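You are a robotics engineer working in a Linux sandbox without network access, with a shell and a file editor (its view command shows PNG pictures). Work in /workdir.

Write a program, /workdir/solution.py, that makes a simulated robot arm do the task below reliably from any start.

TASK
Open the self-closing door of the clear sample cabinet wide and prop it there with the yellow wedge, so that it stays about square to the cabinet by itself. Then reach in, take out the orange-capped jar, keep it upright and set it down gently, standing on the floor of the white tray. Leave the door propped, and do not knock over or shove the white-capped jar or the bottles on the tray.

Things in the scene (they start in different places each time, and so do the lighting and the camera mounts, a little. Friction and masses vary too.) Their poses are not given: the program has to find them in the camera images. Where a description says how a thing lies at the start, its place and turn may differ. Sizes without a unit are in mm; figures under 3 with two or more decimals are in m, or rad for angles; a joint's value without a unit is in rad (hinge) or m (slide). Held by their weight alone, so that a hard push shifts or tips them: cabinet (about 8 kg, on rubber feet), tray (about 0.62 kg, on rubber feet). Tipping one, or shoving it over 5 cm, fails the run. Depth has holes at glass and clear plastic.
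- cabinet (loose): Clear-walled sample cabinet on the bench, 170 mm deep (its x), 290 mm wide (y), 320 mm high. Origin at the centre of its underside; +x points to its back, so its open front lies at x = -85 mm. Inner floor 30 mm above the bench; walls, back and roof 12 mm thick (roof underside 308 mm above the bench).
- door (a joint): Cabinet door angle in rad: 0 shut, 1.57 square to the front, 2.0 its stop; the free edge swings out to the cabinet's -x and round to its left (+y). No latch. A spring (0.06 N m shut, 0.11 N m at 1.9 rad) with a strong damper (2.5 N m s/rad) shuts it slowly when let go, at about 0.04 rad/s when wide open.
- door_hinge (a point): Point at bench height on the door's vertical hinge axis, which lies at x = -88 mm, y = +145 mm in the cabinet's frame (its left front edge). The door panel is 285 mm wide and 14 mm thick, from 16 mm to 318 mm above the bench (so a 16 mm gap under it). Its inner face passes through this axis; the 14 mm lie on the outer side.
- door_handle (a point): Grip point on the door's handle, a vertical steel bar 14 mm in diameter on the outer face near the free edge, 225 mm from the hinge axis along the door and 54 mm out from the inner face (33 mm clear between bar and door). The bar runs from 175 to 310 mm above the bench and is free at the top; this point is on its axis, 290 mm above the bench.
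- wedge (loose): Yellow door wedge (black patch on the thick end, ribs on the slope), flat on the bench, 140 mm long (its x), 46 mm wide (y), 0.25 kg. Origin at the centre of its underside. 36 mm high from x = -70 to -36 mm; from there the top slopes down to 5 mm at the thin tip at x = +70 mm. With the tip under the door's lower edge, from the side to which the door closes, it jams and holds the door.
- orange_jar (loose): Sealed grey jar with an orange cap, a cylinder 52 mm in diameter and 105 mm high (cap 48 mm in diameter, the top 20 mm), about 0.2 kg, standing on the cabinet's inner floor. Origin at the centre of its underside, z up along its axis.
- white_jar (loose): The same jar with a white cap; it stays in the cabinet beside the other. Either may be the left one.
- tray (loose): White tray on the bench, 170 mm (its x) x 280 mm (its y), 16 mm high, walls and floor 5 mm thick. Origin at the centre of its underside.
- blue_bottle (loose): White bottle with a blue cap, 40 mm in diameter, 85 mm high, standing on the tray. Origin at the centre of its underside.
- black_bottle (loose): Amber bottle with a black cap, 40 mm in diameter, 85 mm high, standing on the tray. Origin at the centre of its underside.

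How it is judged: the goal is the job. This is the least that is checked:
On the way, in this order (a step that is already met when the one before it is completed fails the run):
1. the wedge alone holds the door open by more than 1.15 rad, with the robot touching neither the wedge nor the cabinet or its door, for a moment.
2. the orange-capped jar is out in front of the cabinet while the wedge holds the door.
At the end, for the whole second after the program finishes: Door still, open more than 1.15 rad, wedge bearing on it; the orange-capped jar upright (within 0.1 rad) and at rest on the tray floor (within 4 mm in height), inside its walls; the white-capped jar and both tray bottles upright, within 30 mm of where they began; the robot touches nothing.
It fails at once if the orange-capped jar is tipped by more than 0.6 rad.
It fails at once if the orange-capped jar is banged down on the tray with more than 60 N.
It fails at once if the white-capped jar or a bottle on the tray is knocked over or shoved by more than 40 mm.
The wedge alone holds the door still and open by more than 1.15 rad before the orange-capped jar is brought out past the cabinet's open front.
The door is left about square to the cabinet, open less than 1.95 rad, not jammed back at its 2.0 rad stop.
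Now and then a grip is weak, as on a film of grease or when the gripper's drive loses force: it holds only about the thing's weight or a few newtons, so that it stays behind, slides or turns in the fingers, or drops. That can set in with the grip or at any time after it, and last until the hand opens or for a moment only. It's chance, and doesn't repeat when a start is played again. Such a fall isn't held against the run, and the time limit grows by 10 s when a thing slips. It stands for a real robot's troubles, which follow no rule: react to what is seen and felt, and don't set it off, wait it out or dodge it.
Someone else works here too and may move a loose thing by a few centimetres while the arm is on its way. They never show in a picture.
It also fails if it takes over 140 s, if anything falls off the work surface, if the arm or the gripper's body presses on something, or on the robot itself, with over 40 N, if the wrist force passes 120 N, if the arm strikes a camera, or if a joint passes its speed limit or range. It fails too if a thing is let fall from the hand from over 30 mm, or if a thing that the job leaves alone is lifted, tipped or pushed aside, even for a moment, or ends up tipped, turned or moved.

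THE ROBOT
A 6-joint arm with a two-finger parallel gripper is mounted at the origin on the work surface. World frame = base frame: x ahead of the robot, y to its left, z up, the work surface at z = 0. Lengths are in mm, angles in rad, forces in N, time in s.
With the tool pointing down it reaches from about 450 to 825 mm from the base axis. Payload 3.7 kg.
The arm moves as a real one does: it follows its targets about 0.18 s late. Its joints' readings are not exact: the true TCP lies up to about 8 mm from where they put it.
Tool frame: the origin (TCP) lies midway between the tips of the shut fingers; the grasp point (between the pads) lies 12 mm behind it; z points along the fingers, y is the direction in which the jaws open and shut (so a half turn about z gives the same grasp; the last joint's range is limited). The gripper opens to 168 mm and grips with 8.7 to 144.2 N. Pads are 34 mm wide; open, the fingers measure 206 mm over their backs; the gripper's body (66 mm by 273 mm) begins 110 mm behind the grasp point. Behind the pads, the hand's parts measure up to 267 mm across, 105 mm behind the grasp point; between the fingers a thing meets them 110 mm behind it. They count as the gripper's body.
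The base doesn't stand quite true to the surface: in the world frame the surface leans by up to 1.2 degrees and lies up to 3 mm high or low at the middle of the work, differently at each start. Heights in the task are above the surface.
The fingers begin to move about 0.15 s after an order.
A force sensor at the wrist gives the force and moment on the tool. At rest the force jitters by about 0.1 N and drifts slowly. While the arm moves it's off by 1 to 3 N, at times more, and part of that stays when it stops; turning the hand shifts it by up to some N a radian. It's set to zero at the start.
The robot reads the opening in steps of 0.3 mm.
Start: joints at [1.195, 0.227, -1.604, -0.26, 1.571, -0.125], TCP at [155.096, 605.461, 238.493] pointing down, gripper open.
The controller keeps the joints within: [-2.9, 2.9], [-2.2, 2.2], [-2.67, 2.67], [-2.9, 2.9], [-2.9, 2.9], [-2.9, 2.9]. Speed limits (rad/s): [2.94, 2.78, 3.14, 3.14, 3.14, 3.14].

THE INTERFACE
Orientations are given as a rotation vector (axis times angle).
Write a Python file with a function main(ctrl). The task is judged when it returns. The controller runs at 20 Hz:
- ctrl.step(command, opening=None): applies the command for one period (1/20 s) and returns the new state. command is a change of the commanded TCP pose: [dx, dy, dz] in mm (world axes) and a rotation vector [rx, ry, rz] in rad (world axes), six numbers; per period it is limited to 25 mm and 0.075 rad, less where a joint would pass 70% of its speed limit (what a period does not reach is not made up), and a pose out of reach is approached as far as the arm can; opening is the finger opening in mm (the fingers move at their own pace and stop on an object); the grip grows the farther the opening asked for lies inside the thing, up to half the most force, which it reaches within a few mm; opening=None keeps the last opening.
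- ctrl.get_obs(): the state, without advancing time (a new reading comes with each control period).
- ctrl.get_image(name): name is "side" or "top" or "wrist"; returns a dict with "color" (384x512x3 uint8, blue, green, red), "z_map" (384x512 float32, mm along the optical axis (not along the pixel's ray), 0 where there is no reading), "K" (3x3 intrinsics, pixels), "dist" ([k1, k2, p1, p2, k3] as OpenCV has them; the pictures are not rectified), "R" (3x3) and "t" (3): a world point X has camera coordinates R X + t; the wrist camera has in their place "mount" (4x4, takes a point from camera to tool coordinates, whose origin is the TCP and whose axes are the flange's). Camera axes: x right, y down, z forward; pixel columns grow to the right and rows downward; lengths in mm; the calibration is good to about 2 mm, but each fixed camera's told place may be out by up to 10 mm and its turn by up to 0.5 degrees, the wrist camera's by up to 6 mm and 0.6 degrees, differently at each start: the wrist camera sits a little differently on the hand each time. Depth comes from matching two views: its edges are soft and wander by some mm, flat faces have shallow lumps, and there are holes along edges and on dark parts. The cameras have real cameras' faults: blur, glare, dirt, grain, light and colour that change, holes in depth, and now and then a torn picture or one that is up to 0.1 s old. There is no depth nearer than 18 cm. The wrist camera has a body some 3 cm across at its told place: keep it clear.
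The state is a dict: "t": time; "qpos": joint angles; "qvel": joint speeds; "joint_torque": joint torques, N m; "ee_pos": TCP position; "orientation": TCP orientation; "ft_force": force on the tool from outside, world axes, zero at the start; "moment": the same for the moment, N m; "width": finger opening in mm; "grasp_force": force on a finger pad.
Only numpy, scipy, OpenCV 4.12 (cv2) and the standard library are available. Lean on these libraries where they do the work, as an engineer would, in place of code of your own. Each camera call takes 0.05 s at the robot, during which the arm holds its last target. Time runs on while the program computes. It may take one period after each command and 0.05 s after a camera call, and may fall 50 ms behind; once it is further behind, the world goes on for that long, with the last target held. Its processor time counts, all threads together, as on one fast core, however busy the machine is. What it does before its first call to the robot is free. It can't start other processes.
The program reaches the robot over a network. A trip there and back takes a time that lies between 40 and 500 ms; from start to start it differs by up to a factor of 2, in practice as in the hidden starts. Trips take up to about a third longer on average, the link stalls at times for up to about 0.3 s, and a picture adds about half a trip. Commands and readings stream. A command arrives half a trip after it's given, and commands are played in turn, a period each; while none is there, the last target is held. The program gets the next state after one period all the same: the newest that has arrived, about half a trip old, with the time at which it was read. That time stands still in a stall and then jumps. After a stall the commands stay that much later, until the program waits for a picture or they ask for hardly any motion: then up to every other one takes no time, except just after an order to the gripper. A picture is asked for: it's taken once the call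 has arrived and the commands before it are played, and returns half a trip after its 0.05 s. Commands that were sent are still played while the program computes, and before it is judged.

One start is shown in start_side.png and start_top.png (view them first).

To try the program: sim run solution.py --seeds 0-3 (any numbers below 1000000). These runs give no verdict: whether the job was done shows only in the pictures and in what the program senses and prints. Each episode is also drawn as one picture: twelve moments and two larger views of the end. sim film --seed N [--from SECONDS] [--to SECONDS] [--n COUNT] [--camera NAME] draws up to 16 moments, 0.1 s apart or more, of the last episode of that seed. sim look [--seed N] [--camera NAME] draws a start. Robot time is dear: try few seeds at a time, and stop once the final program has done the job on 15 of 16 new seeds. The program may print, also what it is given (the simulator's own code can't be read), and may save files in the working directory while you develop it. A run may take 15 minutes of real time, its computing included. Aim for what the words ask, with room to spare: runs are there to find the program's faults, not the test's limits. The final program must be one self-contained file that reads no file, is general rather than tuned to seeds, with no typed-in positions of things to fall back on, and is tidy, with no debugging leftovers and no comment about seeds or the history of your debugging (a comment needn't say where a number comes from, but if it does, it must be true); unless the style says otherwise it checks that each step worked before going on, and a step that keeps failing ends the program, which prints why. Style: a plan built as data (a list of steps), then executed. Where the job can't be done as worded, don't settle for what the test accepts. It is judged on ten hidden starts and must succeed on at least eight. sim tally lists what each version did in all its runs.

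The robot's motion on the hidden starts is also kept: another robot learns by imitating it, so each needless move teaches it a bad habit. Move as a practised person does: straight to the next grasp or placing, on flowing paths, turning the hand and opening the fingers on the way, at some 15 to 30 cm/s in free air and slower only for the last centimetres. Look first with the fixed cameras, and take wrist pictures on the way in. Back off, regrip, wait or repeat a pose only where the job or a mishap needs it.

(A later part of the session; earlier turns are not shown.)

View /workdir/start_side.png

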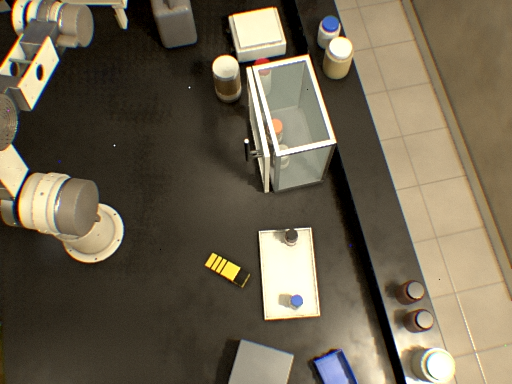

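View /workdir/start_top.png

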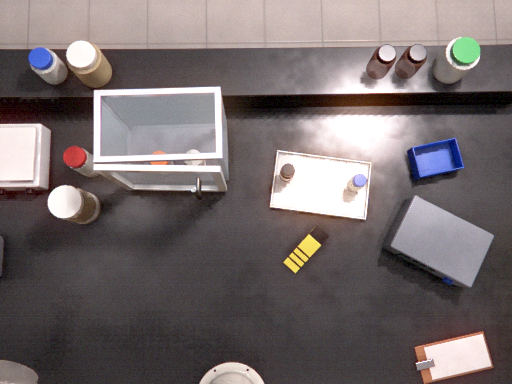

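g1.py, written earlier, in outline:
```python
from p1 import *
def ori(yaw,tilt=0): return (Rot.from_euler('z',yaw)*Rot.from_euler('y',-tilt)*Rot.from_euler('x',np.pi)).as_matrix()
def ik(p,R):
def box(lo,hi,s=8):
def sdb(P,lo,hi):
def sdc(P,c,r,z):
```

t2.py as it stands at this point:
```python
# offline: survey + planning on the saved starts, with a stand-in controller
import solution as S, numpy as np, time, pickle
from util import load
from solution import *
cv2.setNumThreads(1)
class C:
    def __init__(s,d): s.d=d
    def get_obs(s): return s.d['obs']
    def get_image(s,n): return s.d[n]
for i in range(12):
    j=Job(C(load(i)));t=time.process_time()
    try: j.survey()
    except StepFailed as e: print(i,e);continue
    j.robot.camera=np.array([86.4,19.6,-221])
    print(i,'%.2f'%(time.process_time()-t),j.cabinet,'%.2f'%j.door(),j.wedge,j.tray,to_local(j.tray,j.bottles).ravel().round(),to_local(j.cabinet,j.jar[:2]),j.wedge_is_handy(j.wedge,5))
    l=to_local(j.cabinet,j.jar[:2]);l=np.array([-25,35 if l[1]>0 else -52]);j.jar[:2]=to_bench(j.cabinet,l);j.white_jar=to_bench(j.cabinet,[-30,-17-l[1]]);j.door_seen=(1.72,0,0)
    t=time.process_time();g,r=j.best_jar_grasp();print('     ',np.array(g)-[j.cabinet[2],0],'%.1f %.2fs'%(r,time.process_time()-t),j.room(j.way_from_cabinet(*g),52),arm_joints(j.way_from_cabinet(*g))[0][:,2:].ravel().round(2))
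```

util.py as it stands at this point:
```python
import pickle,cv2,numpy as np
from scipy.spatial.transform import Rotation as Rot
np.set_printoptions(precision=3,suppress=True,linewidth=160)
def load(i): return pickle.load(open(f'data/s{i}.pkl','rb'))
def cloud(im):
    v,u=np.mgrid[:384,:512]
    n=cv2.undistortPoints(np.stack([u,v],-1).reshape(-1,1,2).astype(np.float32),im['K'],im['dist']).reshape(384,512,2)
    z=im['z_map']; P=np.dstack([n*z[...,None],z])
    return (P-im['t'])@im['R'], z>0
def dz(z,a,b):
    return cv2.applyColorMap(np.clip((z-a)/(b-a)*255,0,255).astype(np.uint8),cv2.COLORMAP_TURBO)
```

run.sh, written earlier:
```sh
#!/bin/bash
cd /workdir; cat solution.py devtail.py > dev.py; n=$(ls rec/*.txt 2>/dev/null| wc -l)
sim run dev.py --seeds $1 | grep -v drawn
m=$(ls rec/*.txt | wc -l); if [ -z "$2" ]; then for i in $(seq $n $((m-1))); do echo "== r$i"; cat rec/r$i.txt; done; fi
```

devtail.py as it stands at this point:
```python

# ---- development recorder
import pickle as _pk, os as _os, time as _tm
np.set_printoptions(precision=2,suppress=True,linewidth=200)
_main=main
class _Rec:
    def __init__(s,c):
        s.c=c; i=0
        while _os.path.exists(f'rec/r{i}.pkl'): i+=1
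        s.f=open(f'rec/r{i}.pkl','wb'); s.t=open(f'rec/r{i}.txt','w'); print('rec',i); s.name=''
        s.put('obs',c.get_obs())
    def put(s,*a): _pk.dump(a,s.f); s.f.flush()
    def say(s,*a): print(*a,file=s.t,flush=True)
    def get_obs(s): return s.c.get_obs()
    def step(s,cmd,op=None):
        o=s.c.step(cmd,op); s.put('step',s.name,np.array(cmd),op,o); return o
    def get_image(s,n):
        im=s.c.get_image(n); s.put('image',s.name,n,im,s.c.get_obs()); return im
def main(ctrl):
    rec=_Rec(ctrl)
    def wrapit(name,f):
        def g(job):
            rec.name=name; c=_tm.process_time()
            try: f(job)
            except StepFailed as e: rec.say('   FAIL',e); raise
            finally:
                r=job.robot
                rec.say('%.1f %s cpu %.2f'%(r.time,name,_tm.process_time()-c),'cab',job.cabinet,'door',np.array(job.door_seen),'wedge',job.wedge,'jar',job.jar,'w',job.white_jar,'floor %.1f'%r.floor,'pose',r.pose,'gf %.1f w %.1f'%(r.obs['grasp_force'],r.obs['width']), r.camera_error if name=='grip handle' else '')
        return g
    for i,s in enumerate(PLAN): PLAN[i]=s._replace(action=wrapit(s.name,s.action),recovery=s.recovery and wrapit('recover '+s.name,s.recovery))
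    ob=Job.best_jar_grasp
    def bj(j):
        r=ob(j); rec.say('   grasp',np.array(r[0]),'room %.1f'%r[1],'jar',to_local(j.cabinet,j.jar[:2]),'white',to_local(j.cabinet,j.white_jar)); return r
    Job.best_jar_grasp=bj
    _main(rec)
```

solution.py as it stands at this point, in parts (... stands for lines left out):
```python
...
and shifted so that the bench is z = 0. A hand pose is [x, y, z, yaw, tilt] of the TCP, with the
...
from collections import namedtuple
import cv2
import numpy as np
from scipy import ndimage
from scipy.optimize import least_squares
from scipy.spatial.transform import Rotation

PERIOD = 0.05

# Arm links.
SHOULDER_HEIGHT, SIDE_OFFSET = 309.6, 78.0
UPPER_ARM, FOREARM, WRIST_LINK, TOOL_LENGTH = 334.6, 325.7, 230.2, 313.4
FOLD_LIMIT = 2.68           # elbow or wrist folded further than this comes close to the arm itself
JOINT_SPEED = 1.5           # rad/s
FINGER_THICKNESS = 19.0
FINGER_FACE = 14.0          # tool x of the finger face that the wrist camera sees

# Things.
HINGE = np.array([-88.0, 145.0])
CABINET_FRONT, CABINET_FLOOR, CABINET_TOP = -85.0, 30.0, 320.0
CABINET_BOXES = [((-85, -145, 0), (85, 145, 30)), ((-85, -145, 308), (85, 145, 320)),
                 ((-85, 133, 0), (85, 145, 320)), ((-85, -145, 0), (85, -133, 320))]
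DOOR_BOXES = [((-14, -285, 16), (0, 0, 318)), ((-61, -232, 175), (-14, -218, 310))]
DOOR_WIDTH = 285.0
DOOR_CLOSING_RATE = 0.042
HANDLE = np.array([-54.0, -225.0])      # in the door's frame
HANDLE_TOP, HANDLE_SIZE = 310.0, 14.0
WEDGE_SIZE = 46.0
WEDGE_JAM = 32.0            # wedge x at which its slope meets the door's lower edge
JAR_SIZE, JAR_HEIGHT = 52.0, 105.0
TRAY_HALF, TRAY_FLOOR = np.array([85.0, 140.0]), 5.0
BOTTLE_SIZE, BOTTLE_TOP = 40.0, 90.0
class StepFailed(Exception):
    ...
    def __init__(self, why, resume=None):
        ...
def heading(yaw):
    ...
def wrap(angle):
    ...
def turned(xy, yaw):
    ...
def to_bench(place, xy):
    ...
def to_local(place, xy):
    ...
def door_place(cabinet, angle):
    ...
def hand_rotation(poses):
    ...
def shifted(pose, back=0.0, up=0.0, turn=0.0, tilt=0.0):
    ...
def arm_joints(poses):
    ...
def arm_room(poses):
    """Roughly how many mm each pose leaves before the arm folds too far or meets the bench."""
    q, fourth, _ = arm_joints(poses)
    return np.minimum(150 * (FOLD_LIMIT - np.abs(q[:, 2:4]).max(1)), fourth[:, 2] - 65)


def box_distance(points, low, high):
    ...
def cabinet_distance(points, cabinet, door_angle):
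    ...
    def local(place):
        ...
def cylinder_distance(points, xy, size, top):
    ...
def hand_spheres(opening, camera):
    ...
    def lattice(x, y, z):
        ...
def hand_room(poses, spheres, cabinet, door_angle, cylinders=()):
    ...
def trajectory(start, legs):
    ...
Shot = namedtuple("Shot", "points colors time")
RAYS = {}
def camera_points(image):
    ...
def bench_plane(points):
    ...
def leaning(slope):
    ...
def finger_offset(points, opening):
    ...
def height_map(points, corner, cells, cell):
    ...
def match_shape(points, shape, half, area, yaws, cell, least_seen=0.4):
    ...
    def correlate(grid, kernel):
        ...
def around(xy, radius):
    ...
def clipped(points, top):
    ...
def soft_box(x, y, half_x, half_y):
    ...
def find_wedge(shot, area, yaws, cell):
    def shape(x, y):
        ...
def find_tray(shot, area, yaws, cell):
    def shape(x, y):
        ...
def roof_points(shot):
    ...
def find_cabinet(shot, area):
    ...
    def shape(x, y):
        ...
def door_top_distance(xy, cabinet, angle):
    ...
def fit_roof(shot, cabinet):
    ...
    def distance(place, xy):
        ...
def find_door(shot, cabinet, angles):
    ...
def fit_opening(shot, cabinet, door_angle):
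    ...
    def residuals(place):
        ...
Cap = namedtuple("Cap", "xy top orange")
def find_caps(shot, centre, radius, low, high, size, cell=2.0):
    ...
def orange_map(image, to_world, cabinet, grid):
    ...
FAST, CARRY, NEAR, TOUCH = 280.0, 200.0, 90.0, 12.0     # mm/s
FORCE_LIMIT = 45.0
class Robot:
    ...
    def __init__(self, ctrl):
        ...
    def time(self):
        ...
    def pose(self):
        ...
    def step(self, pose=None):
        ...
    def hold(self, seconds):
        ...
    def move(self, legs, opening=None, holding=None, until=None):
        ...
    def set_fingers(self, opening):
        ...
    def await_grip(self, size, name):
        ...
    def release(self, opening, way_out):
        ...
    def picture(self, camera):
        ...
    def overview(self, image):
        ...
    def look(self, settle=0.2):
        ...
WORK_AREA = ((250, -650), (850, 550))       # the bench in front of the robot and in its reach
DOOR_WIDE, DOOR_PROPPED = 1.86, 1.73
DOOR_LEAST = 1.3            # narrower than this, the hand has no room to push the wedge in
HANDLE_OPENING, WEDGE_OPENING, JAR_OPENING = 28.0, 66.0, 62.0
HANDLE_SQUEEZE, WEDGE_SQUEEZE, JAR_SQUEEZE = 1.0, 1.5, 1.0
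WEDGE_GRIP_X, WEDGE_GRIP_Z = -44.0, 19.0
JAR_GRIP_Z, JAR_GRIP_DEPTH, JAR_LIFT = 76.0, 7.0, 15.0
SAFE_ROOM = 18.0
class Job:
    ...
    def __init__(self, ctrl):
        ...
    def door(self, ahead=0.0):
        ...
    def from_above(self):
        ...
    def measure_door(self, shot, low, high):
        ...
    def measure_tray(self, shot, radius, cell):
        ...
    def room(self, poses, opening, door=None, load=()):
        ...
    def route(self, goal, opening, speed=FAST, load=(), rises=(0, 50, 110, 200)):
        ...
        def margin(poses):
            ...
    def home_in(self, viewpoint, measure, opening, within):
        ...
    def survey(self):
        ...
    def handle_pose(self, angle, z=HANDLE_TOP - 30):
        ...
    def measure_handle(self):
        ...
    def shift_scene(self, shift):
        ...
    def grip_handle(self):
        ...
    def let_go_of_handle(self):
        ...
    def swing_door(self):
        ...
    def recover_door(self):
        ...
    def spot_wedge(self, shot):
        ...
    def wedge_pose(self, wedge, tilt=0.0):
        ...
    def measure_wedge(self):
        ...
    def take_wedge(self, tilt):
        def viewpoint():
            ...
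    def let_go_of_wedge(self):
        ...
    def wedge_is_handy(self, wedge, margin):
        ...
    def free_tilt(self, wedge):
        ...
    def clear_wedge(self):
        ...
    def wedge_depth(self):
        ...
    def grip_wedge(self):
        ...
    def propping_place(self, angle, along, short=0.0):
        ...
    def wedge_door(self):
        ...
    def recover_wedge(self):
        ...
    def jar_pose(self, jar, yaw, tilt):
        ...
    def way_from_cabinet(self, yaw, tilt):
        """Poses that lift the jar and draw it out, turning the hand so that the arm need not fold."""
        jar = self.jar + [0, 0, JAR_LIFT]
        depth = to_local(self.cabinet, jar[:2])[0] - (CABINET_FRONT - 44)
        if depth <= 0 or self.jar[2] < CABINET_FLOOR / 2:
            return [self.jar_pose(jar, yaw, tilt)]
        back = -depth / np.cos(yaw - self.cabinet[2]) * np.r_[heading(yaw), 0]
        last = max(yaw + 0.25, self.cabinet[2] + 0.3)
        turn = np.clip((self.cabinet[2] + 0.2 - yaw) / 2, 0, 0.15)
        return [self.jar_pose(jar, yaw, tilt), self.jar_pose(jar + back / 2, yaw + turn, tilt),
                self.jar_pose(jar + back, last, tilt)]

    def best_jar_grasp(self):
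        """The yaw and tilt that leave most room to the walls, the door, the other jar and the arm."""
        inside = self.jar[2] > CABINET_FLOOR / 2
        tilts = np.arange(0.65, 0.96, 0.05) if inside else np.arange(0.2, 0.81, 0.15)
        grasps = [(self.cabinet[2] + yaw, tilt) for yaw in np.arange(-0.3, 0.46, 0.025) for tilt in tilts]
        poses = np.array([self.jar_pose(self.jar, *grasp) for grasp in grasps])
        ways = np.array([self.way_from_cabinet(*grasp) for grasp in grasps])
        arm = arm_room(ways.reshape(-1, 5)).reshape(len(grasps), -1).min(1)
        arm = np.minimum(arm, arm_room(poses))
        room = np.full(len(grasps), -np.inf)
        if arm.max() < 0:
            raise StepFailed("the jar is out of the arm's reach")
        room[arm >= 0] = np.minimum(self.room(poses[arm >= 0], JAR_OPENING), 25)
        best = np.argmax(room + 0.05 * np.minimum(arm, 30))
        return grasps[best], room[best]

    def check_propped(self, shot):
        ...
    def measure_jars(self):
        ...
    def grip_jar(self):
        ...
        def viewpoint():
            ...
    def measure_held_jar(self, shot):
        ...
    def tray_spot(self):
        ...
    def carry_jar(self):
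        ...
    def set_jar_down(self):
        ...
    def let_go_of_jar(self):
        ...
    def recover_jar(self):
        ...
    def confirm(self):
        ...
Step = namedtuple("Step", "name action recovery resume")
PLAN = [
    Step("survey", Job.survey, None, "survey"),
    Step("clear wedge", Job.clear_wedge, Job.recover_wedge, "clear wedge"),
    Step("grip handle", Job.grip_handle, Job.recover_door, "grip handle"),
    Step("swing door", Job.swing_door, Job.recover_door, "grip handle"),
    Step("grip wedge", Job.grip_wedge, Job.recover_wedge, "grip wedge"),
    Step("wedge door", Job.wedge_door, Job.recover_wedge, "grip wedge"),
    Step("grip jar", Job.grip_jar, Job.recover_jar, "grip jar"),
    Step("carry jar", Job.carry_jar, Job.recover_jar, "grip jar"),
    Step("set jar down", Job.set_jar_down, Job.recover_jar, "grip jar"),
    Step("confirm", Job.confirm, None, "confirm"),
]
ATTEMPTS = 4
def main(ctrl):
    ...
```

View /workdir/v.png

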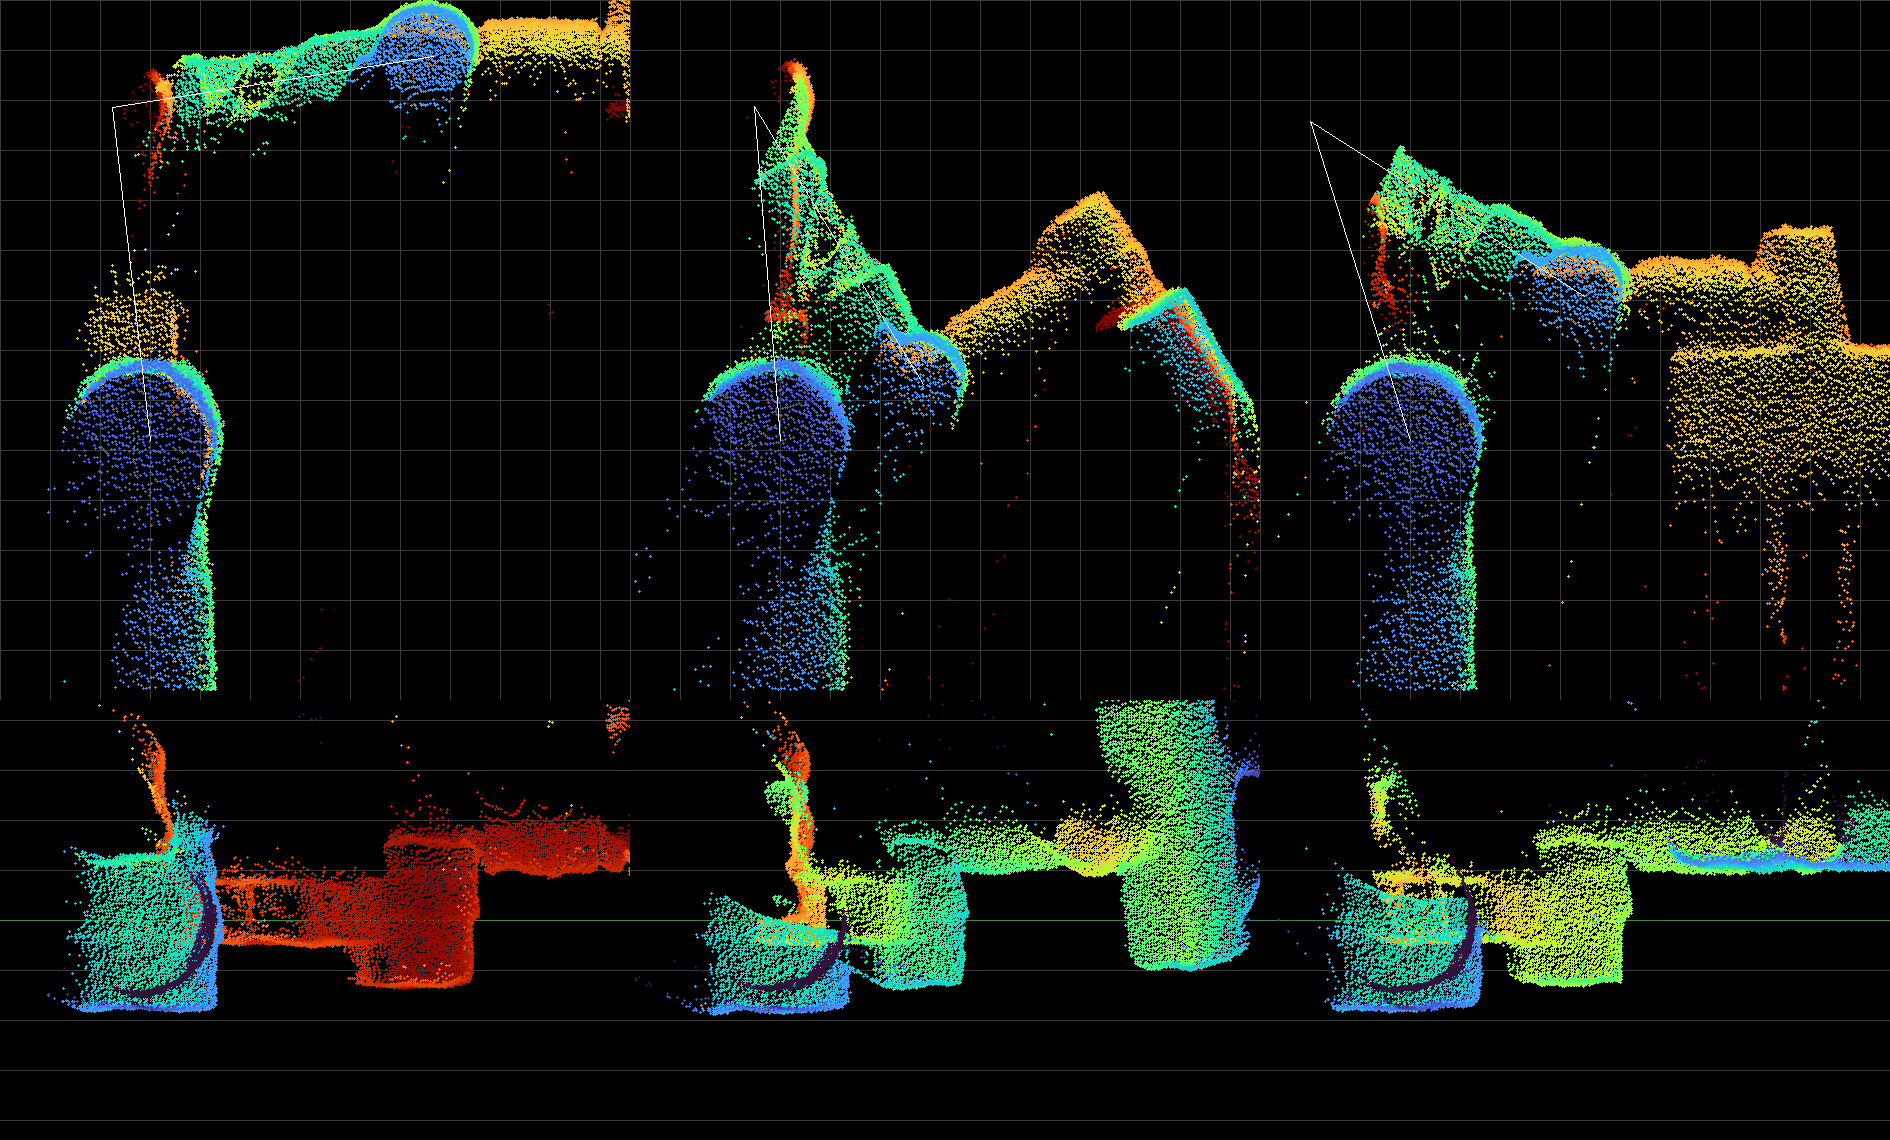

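```bash
cd /workdir; cat > selfc.py <<'E'
from solution import *
from g1 import box
a=np.linspace(0,6.28,24)
HS=np.array([[35*np.cos(t),35*np.sin(t),z] for t in a for z in np.linspace(-386,-262,9)]);BD=box([-33,-137,-262],[33,137,-120],20)
def selfd(pose):
    q=arm_joints(pose)[0][0];P=hand_rotation(pose).apply(np.vstack([HS,BD]))+pose[:3]
    P=Rotation.from_euler('z',-q[0]).apply(P)-[0,0,309.6]
    U=Rotation.from_euler('y',-q[1]).apply(P);E=U-[0,0,334.6];F=Rotation.from_euler('y',q[2]).apply(E)
    el=np.c_[np.hypot(E[:,0],E[:,2])-58,np.maximum(-40-E[:,1],E[:,1]-160)];el=np.linalg.norm(np.maximum(el,0),axis=1)+np.minimum(el.max(1),0)
    return np.r_[q[2:],box_distance(U,(-42,60,0),(42,150,334)).min(),el.min(),box_distance(F,(-36,-25,0),(36,42,325)).min()].round(2)
if __name__=='__main__':
  np.set_printoptions(suppress=True)
  print('q3 q4 q5 upper elbow fore')
  for t in(.8,.83,.85,.87): print('test',selfd(np.array([560,78,120,0,t])))
  for p in([540,78,120,.3,.85],[530,78,120,.4,.85],[530,78,120,.6,.9],[530,78,120,.9,.9],[540,78,120,.2,.8],[550,78,120,.0,.78],[560,78,120,.4,.9],[520,78,120,.4,.75],[510,78,120,0,.62]): print(p,selfd(np.array(p)))
E
python3 selfc.py
```

```text
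q3 q4 q5 upper elbow fore
test [-2.46 -2.73  1.57 22.77  8.81  1.08]
test [-2.44 -2.79  1.57  8.76 -1.55  1.08]
test [-2.42 -2.83  1.57  0.56 -5.63  1.08]
test [-2.41 -2.87  1.57 -6.74 -7.23  1.08]
[540, 78, 120, 0.3, 0.85] [ -2.52  -2.88   1.96 -12.81  -5.92 -23.69]
[530, 78, 120, 0.4, 0.85] [ -2.57  -2.85   2.07  -8.96  -3.52 -23.24]
[530, 78, 120, 0.6, 0.9] [-2.59 -2.67  2.3  32.51 26.24 -1.43]
[530, 78, 120, 0.9, 0.9] [ -2.63  -1.85   2.45 178.66 213.76  98.35]
[540, 78, 120, 0.2, 0.8] [ -2.54  -2.81   1.81   0.14  -3.16 -15.24]
[550, 78, 120, 0.0, 0.78] [-2.49 -2.73  1.57 22.53  9.15  1.08]
[560, 78, 120, 0.4, 0.9] [ -2.45  -2.81   2.09   6.06   0.77 -17.52]
[520, 78, 120, 0.4, 0.75] [-2.65 -2.66  2.   28.95 23.92  2.03]
[510, 78, 120, 0, 0.62] [-2.66 -2.46  1.57 76.2  74.63 38.2 ]
```

```bash
cd /workdir; python3 - <<'E'
s=open('solution.py').read()
s=s.replace("FOLD_LIMIT = 2.68           # elbow or wrist folded further than this comes close to the arm itself",
"FOLD_LIMITS = [2.66, 2.62]  # of joints 3 and 4: the elbow's range; the wrist nearing the arm itself")
s=s.replace("150 * (FOLD_LIMIT - np.abs(q[:, 2:4]).max(1))","150 * (FOLD_LIMITS - np.abs(q[:, 2:4])).min(1)")
s=s.replace("""        last = max(yaw + 0.25, self.cabinet[2] + 0.3)
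        turn = np.clip((self.cabinet[2] + 0.2 - yaw) / 2, 0, 0.15)
""","""        bearing = np.arctan2(jar[1], jar[0])
        last = max(yaw + 0.25, self.cabinet[2] + np.clip(bearing + 0.4 - self.cabinet[2], 0.25, 0.57))
        turn = np.clip((self.cabinet[2] + 0.25 - yaw) / 2, 0, 0.2)
""")
s=s.replace("tilts = np.arange(0.65, 0.96, 0.05)","tilts = np.arange(0.68, 0.96, 0.03)")
open('solution.py','w').write(s)
E
OMP_NUM_THREADS=1 python3 t2.py | grep '^  '; ./run.sh 0
```

```text
      [-0.15  0.8 ] 9.3 0.11s [10.852 20.503 42.049] [-2.14 -2.34  1.41 -2.32 -2.55  1.61 -2.52 -2.52  2.1 ]
      [-0.125  0.83 ] 9.8 0.12s [11.778 21.894 53.443] [-2.11 -2.39  1.49 -2.29 -2.58  1.7  -2.49 -2.54  2.13]
      [-0.15  0.8 ] 9.3 0.11s [10.852 20.503 36.506] [-2.03 -2.17  1.26 -2.21 -2.4   1.43 -2.4  -2.51  1.96]
      [0.325 0.83 ] 4.0 0.12s [ 4.031  6.274 21.035] [-2.09 -2.35  1.74 -2.26 -2.52  1.77 -2.45 -2.58  2.07]
      [-0.175  0.77 ] 8.8 0.10s [10.028 18.873 32.202] [-2.11 -2.13  1.19 -2.28 -2.38  1.34 -2.47 -2.57  1.88]
      [-0.15  0.8 ] 9.3 0.12s [10.852 20.503 50.559] [-2.17 -2.38  1.48 -2.35 -2.57  1.7  -2.55 -2.54  2.11]
      [-0.15  0.8 ] 9.3 0.11s [10.852 20.503 36.506] [-2.06 -2.2   1.25 -2.23 -2.43  1.42 -2.43 -2.55  1.96]
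      [0.3  0.92] 5.6 0.15s [ 6.331 11.516 32.463] [-2.07 -2.46  1.97 -2.24 -2.62  2.02 -2.45 -2.48  2.32]
      [0.325 0.83 ] 4.0 0.10s [ 4.031  6.274 21.035] [-2.3  -2.36  2.07 -2.46 -2.49  2.13 -2.65 -2.07  2.35]
      [0.3  0.89] 5.1 0.10s [ 5.116 11.459 26.765] [-2.06 -2.44  1.83 -2.23 -2.61  1.87 -2.43 -2.58  2.2 ]
      [-0.15  0.8 ] 9.3 0.12s [10.852 20.503 36.506] [-2.15 -2.32  1.34 -2.32 -2.54  1.53 -2.52 -2.56  2.07]
      [0.325 0.8  ] 3.2 0.13s [ 3.157  3.903 18.296] [-2.09 -2.31  1.62 -2.26 -2.48  1.63 -2.45 -2.62  1.91]
seed 0: ran (37.31 s, 1.23 s of it while the program computed)
  peaks (forces smoothed over 0.04 s; joint_speed as a share of its limit): {'wrist_N': 29.74, 'joint_speed': 0.48}
  printed:
    rec 0
    Done after 35.9 s.
1 run
== r0
0.7 survey cpu 0.89 cab [692.08  51.49  -0.12] door [0.01 0.73 0.02] wedge [ 498.   -157.      3.48] jar [654.12  11.69  30.  ] w None floor 3.3 pose [153.91 608.25 227.59   1.32  -0.01] gf 0.0 w 167.9 
0.7 clear wedge cpu 0.00 cab [692.08  51.49  -0.12] door [0.01 0.73 0.02] wedge [ 498.   -157.      3.48] jar [654.12  11.69  30.  ] w None floor 3.3 pose [153.91 608.25 227.59   1.32  -0.01] gf 0.0 w 167.9 
6.3 grip handle cpu 0.28 cab [681.83  51.86  -0.12] door [-0.02  5.72  0.  ] wedge [ 487.75 -156.62    3.48] jar [643.87  12.06  30.  ] w None floor 1.8 pose [535.74 -12.38 280.     1.47  -0.  ] gf 2.0 w 14.1 [-1.6   2.78 -3.35]
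9.9 swing door cpu 0.39 cab [681.83  51.86  -0.12] door [1.86 9.42 0.04] wedge [ 492.75 -151.62    3.48] jar [643.87  12.06  30.  ] w None floor 1.8 pose [426.38 344.98 280.    -0.41  -0.  ] gf 0.0 w 27.9 
16.2 grip wedge cpu 2.01 cab [681.83  51.86  -0.12] door [ 1.63 15.95  0.04] wedge [ 487.25 -155.62    3.43] jar [643.87  12.06  30.  ] w None floor 2.2 pose [ 529.44 -143.11   19.      0.29   -0.  ] gf 54.6 w 45.7 
20.9 wedge door cpu 0.18 cab [681.83  51.86  -0.12] door [ 1.73 20.85  0.  ] wedge [410.44 230.25   1.29] jar [643.87  12.06  30.  ] w None floor 2.2 pose [398.39 187.93  20.5   -1.85  -0.  ] gf 54.4 w 45.7 
   grasp [-0.28  0.77] room 12.8 jar [-30.9  -51.07] white [-25.47  37.88]
26.1 grip jar cpu 0.93 cab [684.62  51.11  -0.13] door [ 1.72 25.94  0.  ] wedge [410.44 230.25   1.29] jar [647.44   4.41  19.18] w [664.21  91.94] floor 8.0 pose [652.13   3.07  90.15  -0.28   0.77] gf 23.2 w 51.6 
30.9 carry jar cpu 0.16 cab [684.62  51.11  -0.13] door [ 1.72 25.94  0.  ] wedge [410.44 230.25   1.29] jar [647.44   4.41  19.18] w [664.21  91.94] floor 15.5 pose [ 507.5  -317.7   100.97    0.05    0.77] gf 23.4 w 51.6 
34.1 set jar down cpu 0.63 cab [684.62  51.11  -0.13] door [ 1.72 25.94  0.  ] wedge [410.44 230.25   1.29] jar [ 594.34 -337.78    5.  ] w [664.21  91.94] floor 2.6 pose [ 599.21 -337.53   70.83    0.05    0.77] gf 23.4 w 51.6 
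35.9 confirm cpu 0.26 cab [684.62  51.11  -0.13] door [ 1.71 35.44  0.  ] wedge [410.44 230.25   1.29] jar [ 594.34 -337.78    5.  ] w [664.21  91.94] floor 0.3 pose [ 544.27 -340.25  133.16    0.05    0.67] gf 0.0 w 66.0
```

```bash
cd /workdir; cat > rv.py <<'E'
import pickle,sys,numpy as np,cv2
from util import *
def read(i):
    f=open(f'rec/r{i}.pkl','rb');o=[]
    while 1:
        try:o.append(pickle.load(f))
        except Exception: return o
def world(im,o):
    im=dict(im)
    if 'mount' in im:
        T=np.eye(4);T[:3,:3]=Rot.from_rotvec(o['orientation']).as_matrix();T[:3,3]=o['ee_pos'];T=T@im['mount']
        im['R']=T[:3,:3].T;im['t']=-im['R']@T[:3,3]
    return im
if __name__=='__main__':
  L=read(sys.argv[1])
  if sys.argv[2]=='im':
    a=[]
    for e in L:
        if e[0]=='image' and e[2] in (sys.argv[3:] or ['wrist']):
            W,ok=cloud(world(e[3],e[4]));h=dz(W[...,2],-15,160 if e[1]!='grip handle' and e[2]=='wrist' else 340);h[~ok]=0;c=e[3]['color'].copy()
            cv2.putText(c,'%s %.1f'%(e[1],e[4]['t']),(5,378),0,.6,(0,0,255),2);a.append(np.vstack([c,h]))
    n=3 if len(a)<=6 else 4
    while len(a)%n:a.append(a[0]*0)
    cv2.imwrite('v.png',np.vstack([np.hstack(a[i:i+n]) for i in range(0,len(a),n)]))
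  else:
    t0,t1,k=map(float,sys.argv[2:5]);np.set_printoptions(precision=1)
    for n,e in enumerate(L):
        if e[0]=='obs':continue
        o=e[4]
        if t0<=o['t']<=t1:
            if e[0]=='image':print('%.2f'%o['t'],'IMG',e[2],o['ee_pos'])
            elif n%k==0: print('%.2f'%o['t'],e[1][:9],'v%3.0f'%(20*np.linalg.norm(e[2][:3])),o['ee_pos'],o['ft_force'],'op%.1f w%.1f g%.1f'%(e[3],o['width'],o['grasp_force']))
E
python3 rv.py 0 im; python3 rv.py 0 0 40 4; sim film --seed 0 --n 16 --camera top
```

View /workdir/v.png

```text
0.31 IMG top [155.  605.3 238. ]
0.73 IMG side [155.  605.3 238. ]
1.02 grip hand v 45 [155.  605.3 238. ] [ 0.3  0.1 -0.2] op28.0 w167.9 g0.0
1.23 grip hand v270 [155.  605.3 238. ] [ 0.1 -0.1  0.1] op28.0 w167.9 g0.0
1.42 grip hand v280 [156.4 603.5 238.5] [-1.2  2.5 -0.5] op28.0 w159.6 g0.0
1.62 grip hand v280 [173.1 575.9 242.5] [-0.6  2.1  0.1] op28.0 w128.0 g0.0
1.82 grip hand v280 [202.1 531.9 253.2] [0.  0.5 0.2] op28.0 w96.7 g0.0
2.02 grip hand v280 [231.6 485.1 261.9] [ 0.6  0.6 -0.9] op28.0 w65.7 g0.0
2.23 grip hand v280 [260.9 438.2 270.4] [-0.9 -0.2  0.2] op28.0 w34.4 g0.0
2.42 grip hand v280 [290.2 391.2 278.9] [-0.2  0.3 -0.8] op28.0 w28.2 g0.0
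2.62 grip hand v280 [319.5 344.3 287.4] [-0.  -0.3 -0.4] op28.0 w27.9 g0.0
2.82 grip hand v280 [347.3 299.1 294.9] [ 0.   0.5 -0.3] op28.0 w27.9 g0.0
3.02 grip hand v280 [376.2 252.1 302.8] [-0.8 -1.5  0.8] op28.0 w27.9 g0.0
3.23 grip hand v280 [406.7 203.2 312.4] [-0.3 -1.   0.6] op28.0 w27.9 g0.0
3.42 grip hand v280 [435.8 156.3 321. ] [-0.8 -0.   0.3] op28.0 w27.9 g0.0
3.62 grip hand v267 [465.  109.4 329.5] [-0.8 -0.3 -1.4] op28.0 w27.9 g0.0
3.83 grip hand v 43 [494.2  62.5 338.1] [0.7 0.  0. ] op28.0 w27.9 g0.0
4.03 grip hand v  0 [522.8  16.3 346.3] [0.1 0.2 0.4] op28.0 w27.9 g0.0
4.52 IMG wrist [542.9 -14.5 352.1]
4.62 grip hand v 15 [543.1 -14.5 351.8] [-0.5 -0.1 -0.3] op28.0 w27.9 g0.0
4.82 grip hand v 87 [543.3 -14.9 351.1] [-0.3  0.1 -0.4] op28.0 w27.9 g0.0
5.02 grip hand v 90 [543.4 -15.4 350.3] [-0.  -0.1  0.7] op28.0 w27.9 g0.0
5.22 grip hand v 90 [540.4 -15.9 338.9] [ 0.3 -0.5  0.4] op28.0 w27.9 g0.0
5.41 grip hand v 76 [537.8 -16.3 323.6] [-0.7  0.6 -0.4] op28.0 w27.9 g0.0
5.62 grip hand v  4 [537.4 -16.2 305.3] [-0.8  0.5  0.3] op28.0 w27.9 g0.0
5.82 grip hand v  0 [537.  -16.1 287.8] [-0.2  0.1 -0.7] op13.0 w27.9 g0.0
6.02 grip hand v  0 [537.  -16.1 280.4] [-0.2  0.4 -0.5] op13.0 w27.9 g0.0
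6.21 grip hand v  0 [537.2 -16.3 280. ] [-5.2 -1.9  4. ] op13.0 w15.7 g2.2
6.42 swing doo v 64 [537.3 -16.5 279.9] [-4.  -3.1  3.9] op13.0 w13.5 g19.6
6.62 swing doo v170 [537.3 -16.5 279.9] [-4.1 -3.   4.5] op13.0 w13.5 g19.7
6.82 swing doo v170 [534.1 -15.3 279.8] [ 2.2 -5.6 11.1] op13.0 w13.5 g19.8
7.01 swing doo v170 [513.5  -6.3 280. ] [ 5.4 -6.4  2.4] op13.0 w13.5 g19.9
7.22 swing doo v170 [483.5  11.6 280.5] [ 6.4 -3.  -4.7] op13.0 w13.5 g19.9
7.41 swing doo v170 [458.2  32.1 280.9] [ 7.5 -2.1 -6. ] op13.0 w13.5 g20.0
7.62 swing doo v170 [434.2  58.1 281.3] [10.3 -1.8 -9.1] op13.0 w13.5 g20.0
7.82 swing doo v170 [415.1  86.1 281.7] [ 13.9  -0.7 -11.6] op13.0 w13.5 g20.0
8.01 swing doo v170 [400.9 115.1 282. ] [ 16.5  -2.  -14.4] op13.0 w13.5 g20.0
8.22 swing doo v170 [389.8 148.2 282.2] [ 24.9  -0.9 -15.4] op13.0 w13.5 g20.1
8.42 swing doo v170 [384.4 180.2 282.5] [ 21.7  -5.5 -13.2] op13.0 w13.5 g20.1
8.62 swing doo v170 [383.9 213.3 282.8] [15.3 -9.6 -9.7] op13.0 w13.5 g20.0
8.82 swing doo v170 [388.2 246.7 283. ] [10.  -9.2 -7.1] op13.0 w13.5 g19.9
9.01 swing doo v 71 [396.9 277.9 283.2] [  7.  -10.7  -3.4] op13.0 w13.5 g19.9
9.22 swing doo v  0 [411.1 310.  283.4] [  3.8 -11.4  -2.7] op28.0 w13.5 g19.8
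9.42 swing doo v  0 [424.9 333.1 283.1] [ 7.  -7.8  5.8] op28.0 w13.5 g19.7
9.89 IMG top [427.6 341.7 284.7]
10.61 grip wedg v 75 [427.7 341.7 284.8] [ 0.  -1.6  0.6] op28.0 w27.9 g0.2
10.81 grip wedg v196 [427.7 341.7 284.7] [ 0.  -1.4  0.6] op28.0 w27.9 g0.2
11.01 grip wedg v211 [427.  341.2 289.3] [ 0.4 -1.3 -3. ] op66.0 w27.9 g0.2
11.20 grip wedg v280 [428.  341.1 317.1] [-0.5  0.8 -0.5] op66.0 w27.9 g0.0
11.41 grip wedg v280 [431.6 323.9 343. ] [-0.   0.3 -1.3] op66.0 w42.4 g0.0
11.61 grip wedg v280 [440.8 275.7 348.6] [-0.4 -0.9  0.3] op66.0 w65.1 g0.0
11.81 grip wedg v280 [450.6 220.6 348. ] [-0.2 -1.1  0.3] op66.0 w66.0 g0.0
12.00 grip wedg v280 [460.  167.7 346.6] [ 0.8 -1.4 -0.9] op66.0 w66.0 g0.0
12.21 grip wedg v280 [470.1 110.2 344.9] [ 0.6 -1.5  0.6] op66.0 w66.0 g0.0
12.41 grip wedg v280 [479.   55.2 343.2] [-0.3  0.4 -0.2] op66.0 w66.0 g0.0
12.61 grip wedg v213 [488.3   0.2 341. ] [-0.1  0.8  0.1] op66.0 w66.0 g0.0
12.81 grip wedg v280 [498.  -54.9 339.4] [-0.1  0.   0.1] op66.0 w66.0 g0.0
13.01 grip wedg v280 [ 507.9 -104.4  331.2] [ 1.  -3.5  2.7] op66.0 w66.0 g0.0
13.20 grip wedg v280 [ 514.6 -123.1  293.5] [ 0.1 -1.2  1.1] op66.0 w66.0 g0.0
13.41 grip wedg v280 [ 520.6 -127.6  237.6] [ 0.9  0.2 -0.1] op66.0 w66.0 g0.0
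13.61 grip wedg v129 [ 526.3 -131.3  182. ] [ 0.1 -0.  -0.7] op66.0 w66.0 g0.0
13.81 grip wedg v  0 [ 531.7 -134.9  126.3] [-0.6 -1.   0.3] op66.0 w66.0 g0.0
14.41 IMG wrist [ 535.7 -138.1   69.1]
14.77 grip wedg v 56 [ 534.8 -137.8   67.4] [ 0.5 -0.2 -0.2] op66.0 w66.0 g0.0
14.97 grip wedg v 89 [ 534.8 -137.8   67.1] [ 0.3 -0.3  0. ] op66.0 w66.0 g0.0
15.16 grip wedg v 88 [ 534.4 -139.1   63.6] [-0.   0.   0.7] op66.0 w66.0 g0.0
15.37 grip wedg v 21 [ 530.7 -142.2   47.3] [ 0.3 -0.9 -0.4] op66.0 w66.0 g0.0
15.95 IMG top [ 529.8 -143.3   17.9]
16.16 grip wedg v  0 [ 530.  -143.4   18.1] [0.3 0.1 0.6] op44.5 w45.7 g54.6
16.36 wedge doo v 56 [ 530.1 -143.4   18.1] [-2.2  0.8  7.4] op44.5 w45.7 g54.9
16.56 wedge doo v 72 [ 530.1 -143.4   18.1] [-2.4  0.6  7.3] op44.5 w45.7 g54.9
16.76 wedge doo v116 [ 528.4 -142.7   18.8] [ 0.1  0.3 -4.6] op44.5 w45.7 g54.8
16.96 wedge doo v118 [ 528.3 -142.2   31.7] [-0.5 -1.4 -4.3] op44.5 w45.7 g54.8
17.16 wedge doo v118 [ 524.6 -132.5   42.5] [ 0.5 -0.3 -2. ] op44.5 w45.7 g54.8
17.36 wedge doo v118 [ 513.  -112.5   42.4] [-0.1 -1.  -3.7] op44.5 w45.7 g54.8
17.56 wedge doo v118 [501.6 -92.   42.4] [-0.1  0.3 -5. ] op44.5 w45.7 g54.8
17.76 wedge doo v118 [490.2 -71.4  42.3] [-0.2 -0.6 -3.9] op44.5 w45.7 g54.8
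17.96 wedge doo v118 [478.8 -50.9  42.2] [-0.4  0.4 -2.3] op44.5 w45.7 g54.8
18.15 wedge doo v118 [467.8 -31.2  42.1] [-0.5 -1.  -3.8] op44.5 w45.7 g54.8
18.36 wedge doo v118 [455.9  -9.8  42. ] [ 0.2 -1.1 -2. ] op44.5 w45.7 g54.8
18.56 wedge doo v118 [444.5  10.7  41.9] [-1.2 -1.  -2.2] op44.5 w45.7 g54.8
18.76 wedge doo v101 [433.1  31.3  41.8] [ 0.3 -1.1 -2.5] op44.5 w45.7 g54.8
18.94 wedge doo v 82 [422.6  50.1  41.7] [ 0.3 -0.7 -3.4] op44.5 w45.7 g54.8
19.16 wedge doo v 87 [411.   71.9  41.4] [-1.5 -0.9 -2.5] op44.5 w45.7 g54.8
19.35 wedge doo v 90 [406.8  86.4  36.5] [-0.6 -1.4 -3.6] op44.5 w45.7 g54.8
19.55 wedge doo v 69 [402.8  98.5  23.5] [-0.9 -1.6 -5.3] op44.5 w45.7 g54.8
19.76 wedge doo v 56 [406.7 116.7  23.5] [-0.5 -1.4 -3.3] op44.5 w45.7 g54.8
19.96 wedge doo v 56 [408.1 133.7  23.4] [-0.1 -3.4 -5.6] op44.5 w45.7 g54.7
20.16 wedge doo v 56 [406.2 145.3  23.1] [-1.6 -8.1 -2.3] op44.5 w45.7 g54.8
20.36 wedge doo v 51 [403.6 156.2  23.3] [-2.3 -7.6 -3.7] op44.5 w45.7 g54.8
20.56 wedge doo v  6 [401.4 167.1  23.4] [-1.1 -7.  -3.9] op44.5 w45.7 g54.7
20.76 wedge doo v  0 [399.8 178.   23.6] [-1.1 -6.8 -4.8] op66.0 w45.7 g54.6
20.96 grip jar v 32 [398.9 185.6  23.7] [ 1.3 -4.9 -5.8] op66.0 w45.7 g54.5
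21.16 grip jar v169 [398.8 188.4  24. ] [-0.3 -1.2 -0.2] op66.0 w54.3 g0.0
21.35 grip jar v268 [398.2 188.3  24. ] [-0.3 -1.1 -0.2] op62.0 w65.7 g0.0
21.56 grip jar v275 [397.  186.3  37.9] [-1.9  0.1 -2.2] op62.0 w66.0 g0.0
21.75 grip jar v275 [412.  166.2  64. ] [-0.4  1.7  1.8] op62.0 w62.3 g0.0
21.95 grip jar v175 [433.2 120.9  73.5] [ 0.2 -0.2 -0.1] op62.0 w62.0 g0.0
22.16 grip jar v127 [458.7  70.5  82.2] [-0.5 -0.3 -0.7] op62.0 w62.0 g0.0
22.36 grip jar v127 [482.5  25.9  89.9] [-0.1 -1.4 -0. ] op62.0 w62.0 g0.0
22.55 grip jar v125 [504.6  10.3  97.2] [ 0.  -2.  -0.7] op62.0 w62.0 g0.0
22.76 grip jar v 36 [529.1  13.4 105.8] [-0.3 -0.2  1.4] op62.0 w62.0 g0.0
23.35 IMG top [573.3  20.1 119. ]
23.78 IMG wrist [574.4  21.  121.1]
24.05 grip jar v 38 [574.3  20.8 120.6] [ 0.4 -0.5  0. ] op62.0 w62.0 g0.0
24.25 grip jar v 60 [574.4  20.7 120.7] [ 0.6 -0.4  0.2] op62.0 w62.0 g0.0
24.45 grip jar v 64 [578.3  19.2 122.1] [-0.6 -1.3  1.3] op62.0 w62.0 g0.0
24.65 grip jar v 87 [586.8  18.1 115.8] [-0.5 -0.4  0.6] op62.0 w62.0 g0.0
24.85 grip jar v 81 [597.   16.9 108.6] [ 0.1 -0.5 -0. ] op62.0 w62.0 g0.0
25.05 grip jar v 51 [610.3  14.7 103. ] [-0.2 -0.3 -0.1] op62.0 w62.0 g0.0
25.24 grip jar v 40 [626.6   9.5 102.7] [ 0.9 -2.   1.1] op62.0 w62.0 g0.0
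25.45 grip jar v  2 [639.3   5.5  99.3] [ 0.3 -0.5  0.2] op62.0 w62.0 g0.0
25.94 IMG top [652.3   2.2  95.7]
26.12 grip jar v  0 [652.6   2.2  95.7] [-0.4 -0.7  1.2] op51.0 w51.6 g23.2
26.32 carry jar v 37 [652.6   2.1  95.7] [-1.1 -0.9  2.2] op51.0 w51.6 g23.5
26.52 carry jar v 38 [652.7   2.1  95.7] [-1.1 -0.4  3.1] op51.0 w51.6 g23.5
26.73 carry jar v  0 [652.4   2.2  96.7] [ 0.  -0.9 -2.5] op51.0 w51.6 g23.4
27.48 IMG wrist [652.7   2.  110.5]
27.68 carry jar v 56 [652.7   2.  110.5] [ 0.6 -0.3 -1.9] op51.0 w51.6 g23.4
27.88 carry jar v 90 [652.5   2.  110.3] [ 0.7 -0.1 -1.7] op51.0 w51.6 g23.4
28.08 carry jar v 89 [647.6   4.  110.9] [ 1.8 -0.4 -1.5] op51.0 w51.6 g23.4
28.28 carry jar v 69 [633.1   7.7 113. ] [-0.  -0.4 -1.6] op51.0 w51.6 g23.4
28.48 carry jar v 64 [617.3  12.3 115.8] [-0.3 -1.2 -1.9] op51.0 w51.6 g23.4
28.68 carry jar v 64 [602.3  17.6 118.5] [ 0.5  0.2 -1.2] op51.0 w51.6 g23.4
28.88 carry jar v 61 [589.6  21.2 117.9] [-0.8 -1.1 -1.3] op51.0 w51.6 g23.4
29.07 carry jar v161 [577.8  24.7 117.6] [ 0.8 -0.6 -1.3] op51.0 w51.6 g23.4
29.28 carry jar v200 [565.3  28.  117.7] [-0.6 -0.  -2.1] op51.0 w51.6 g23.4
29.47 carry jar v200 [556.3  17.6 119.1] [ 0.4  1.4 -1.3] op51.0 w51.6 g23.4
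29.68 carry jar v200 [547.8 -19.2 117.8] [-0.2  0.3 -2.6] op51.0 w51.6 g23.4
29.88 carry jar v200 [540.8 -56.5 116.6] [ 0.4  0.6 -2.4] op51.0 w51.6 g23.4
30.08 carry jar v200 [534.1 -97.4 115.4] [ 0.5 -0.2 -1.4] op51.0 w51.6 g23.4
30.15 carry jar v200 [ 532.1 -110.3  114.9] [-0.8 -0.3 -1.4] op51.0 w51.6 g23.4
30.48 carry jar v200 [ 525.  -169.6  114.6] [-0.3 -2.6 -1.1] op51.0 w51.6 g23.4
30.68 carry jar v183 [ 523.8 -183.7  112.2] [ 0.2  1.6 -1.6] op51.0 w51.6 g23.4
30.88 carry jar v 23 [ 519.7 -222.1  112.3] [-0.1 -0.4 -1.5] op51.0 w51.6 g23.4
31.08 set jar d v  0 [ 515.  -261.9  111.5] [ 0.5 -0.4 -1.1] op51.0 w51.6 g23.4
31.64 IMG wrist [ 508.3 -317.4  110.2]
31.91 set jar d v 15 [ 508.2 -318.3  110.4] [ 0.5 -0.5 -1.6] op51.0 w51.6 g23.4
32.11 set jar d v 87 [ 508.1 -318.6  110.5] [ 0.4 -0.2 -1.5] op51.0 w51.6 g23.4
32.31 set jar d v 93 [ 509.  -319.6  111.2] [ 0.1 -0.4 -2. ] op51.0 w51.6 g23.4
32.51 set jar d v125 [ 519.  -322.4  111.3] [ 0.1 -0.  -1.8] op51.0 w51.6 g23.4
32.71 set jar d v113 [ 536.2 -325.3  110.1] [ 0.2 -0.  -1.2] op51.0 w51.6 g23.4
32.91 set jar d v 88 [ 557.1 -330.5  109.4] [ 0.2 -0.6 -1.7] op51.0 w51.6 g23.4
33.10 set jar d v 71 [ 579.8 -335.7  107.2] [ 0.9  0.1 -0.6] op51.0 w51.6 g23.4
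33.31 set jar d v 14 [ 593.6 -337.9   96. ] [ 1.2  0.3 -1. ] op51.0 w51.6 g23.4
33.51 set jar d v 12 [ 597.4 -338.    78.6] [-0.1  0.1 -2.2] op51.0 w51.6 g23.4
33.71 set jar d v  6 [ 599.1 -338.    71.3] [ 0.6 -0.2 -1.9] op51.0 w51.6 g23.4
33.90 set jar d v  0 [ 599.7 -338.6   70.4] [ 0.6 -0.7 -1. ] op66.0 w51.6 g23.4
34.11 set jar d v  0 [ 600.1 -338.5   68.9] [-2.9  0.3  8.9] op66.0 w51.6 g23.4
34.31 confirm v 56 [ 600.2 -338.7   68.6] [-0.4  0.3 -1.6] op66.0 w53.4 g0.0
34.49 confirm v106 [ 599.9 -338.5   67.5] [ 0.6 -0.4  0.5] op66.0 w65.7 g0.0
34.71 confirm v192 [ 596.  -337.3   67.7] [ 0.9 -0.2 -0.1] op66.0 w66.0 g0.0
34.91 confirm v 56 [ 582.8 -338.9   77.8] [-0.3 -0.2 -0.3] op66.0 w66.0 g0.0
35.44 IMG top [ 546.8 -343.1  131. ]
35.88 IMG wrist [ 544.7 -341.5  125.6]
picture: /workdir/pics/part_0_0.png
```

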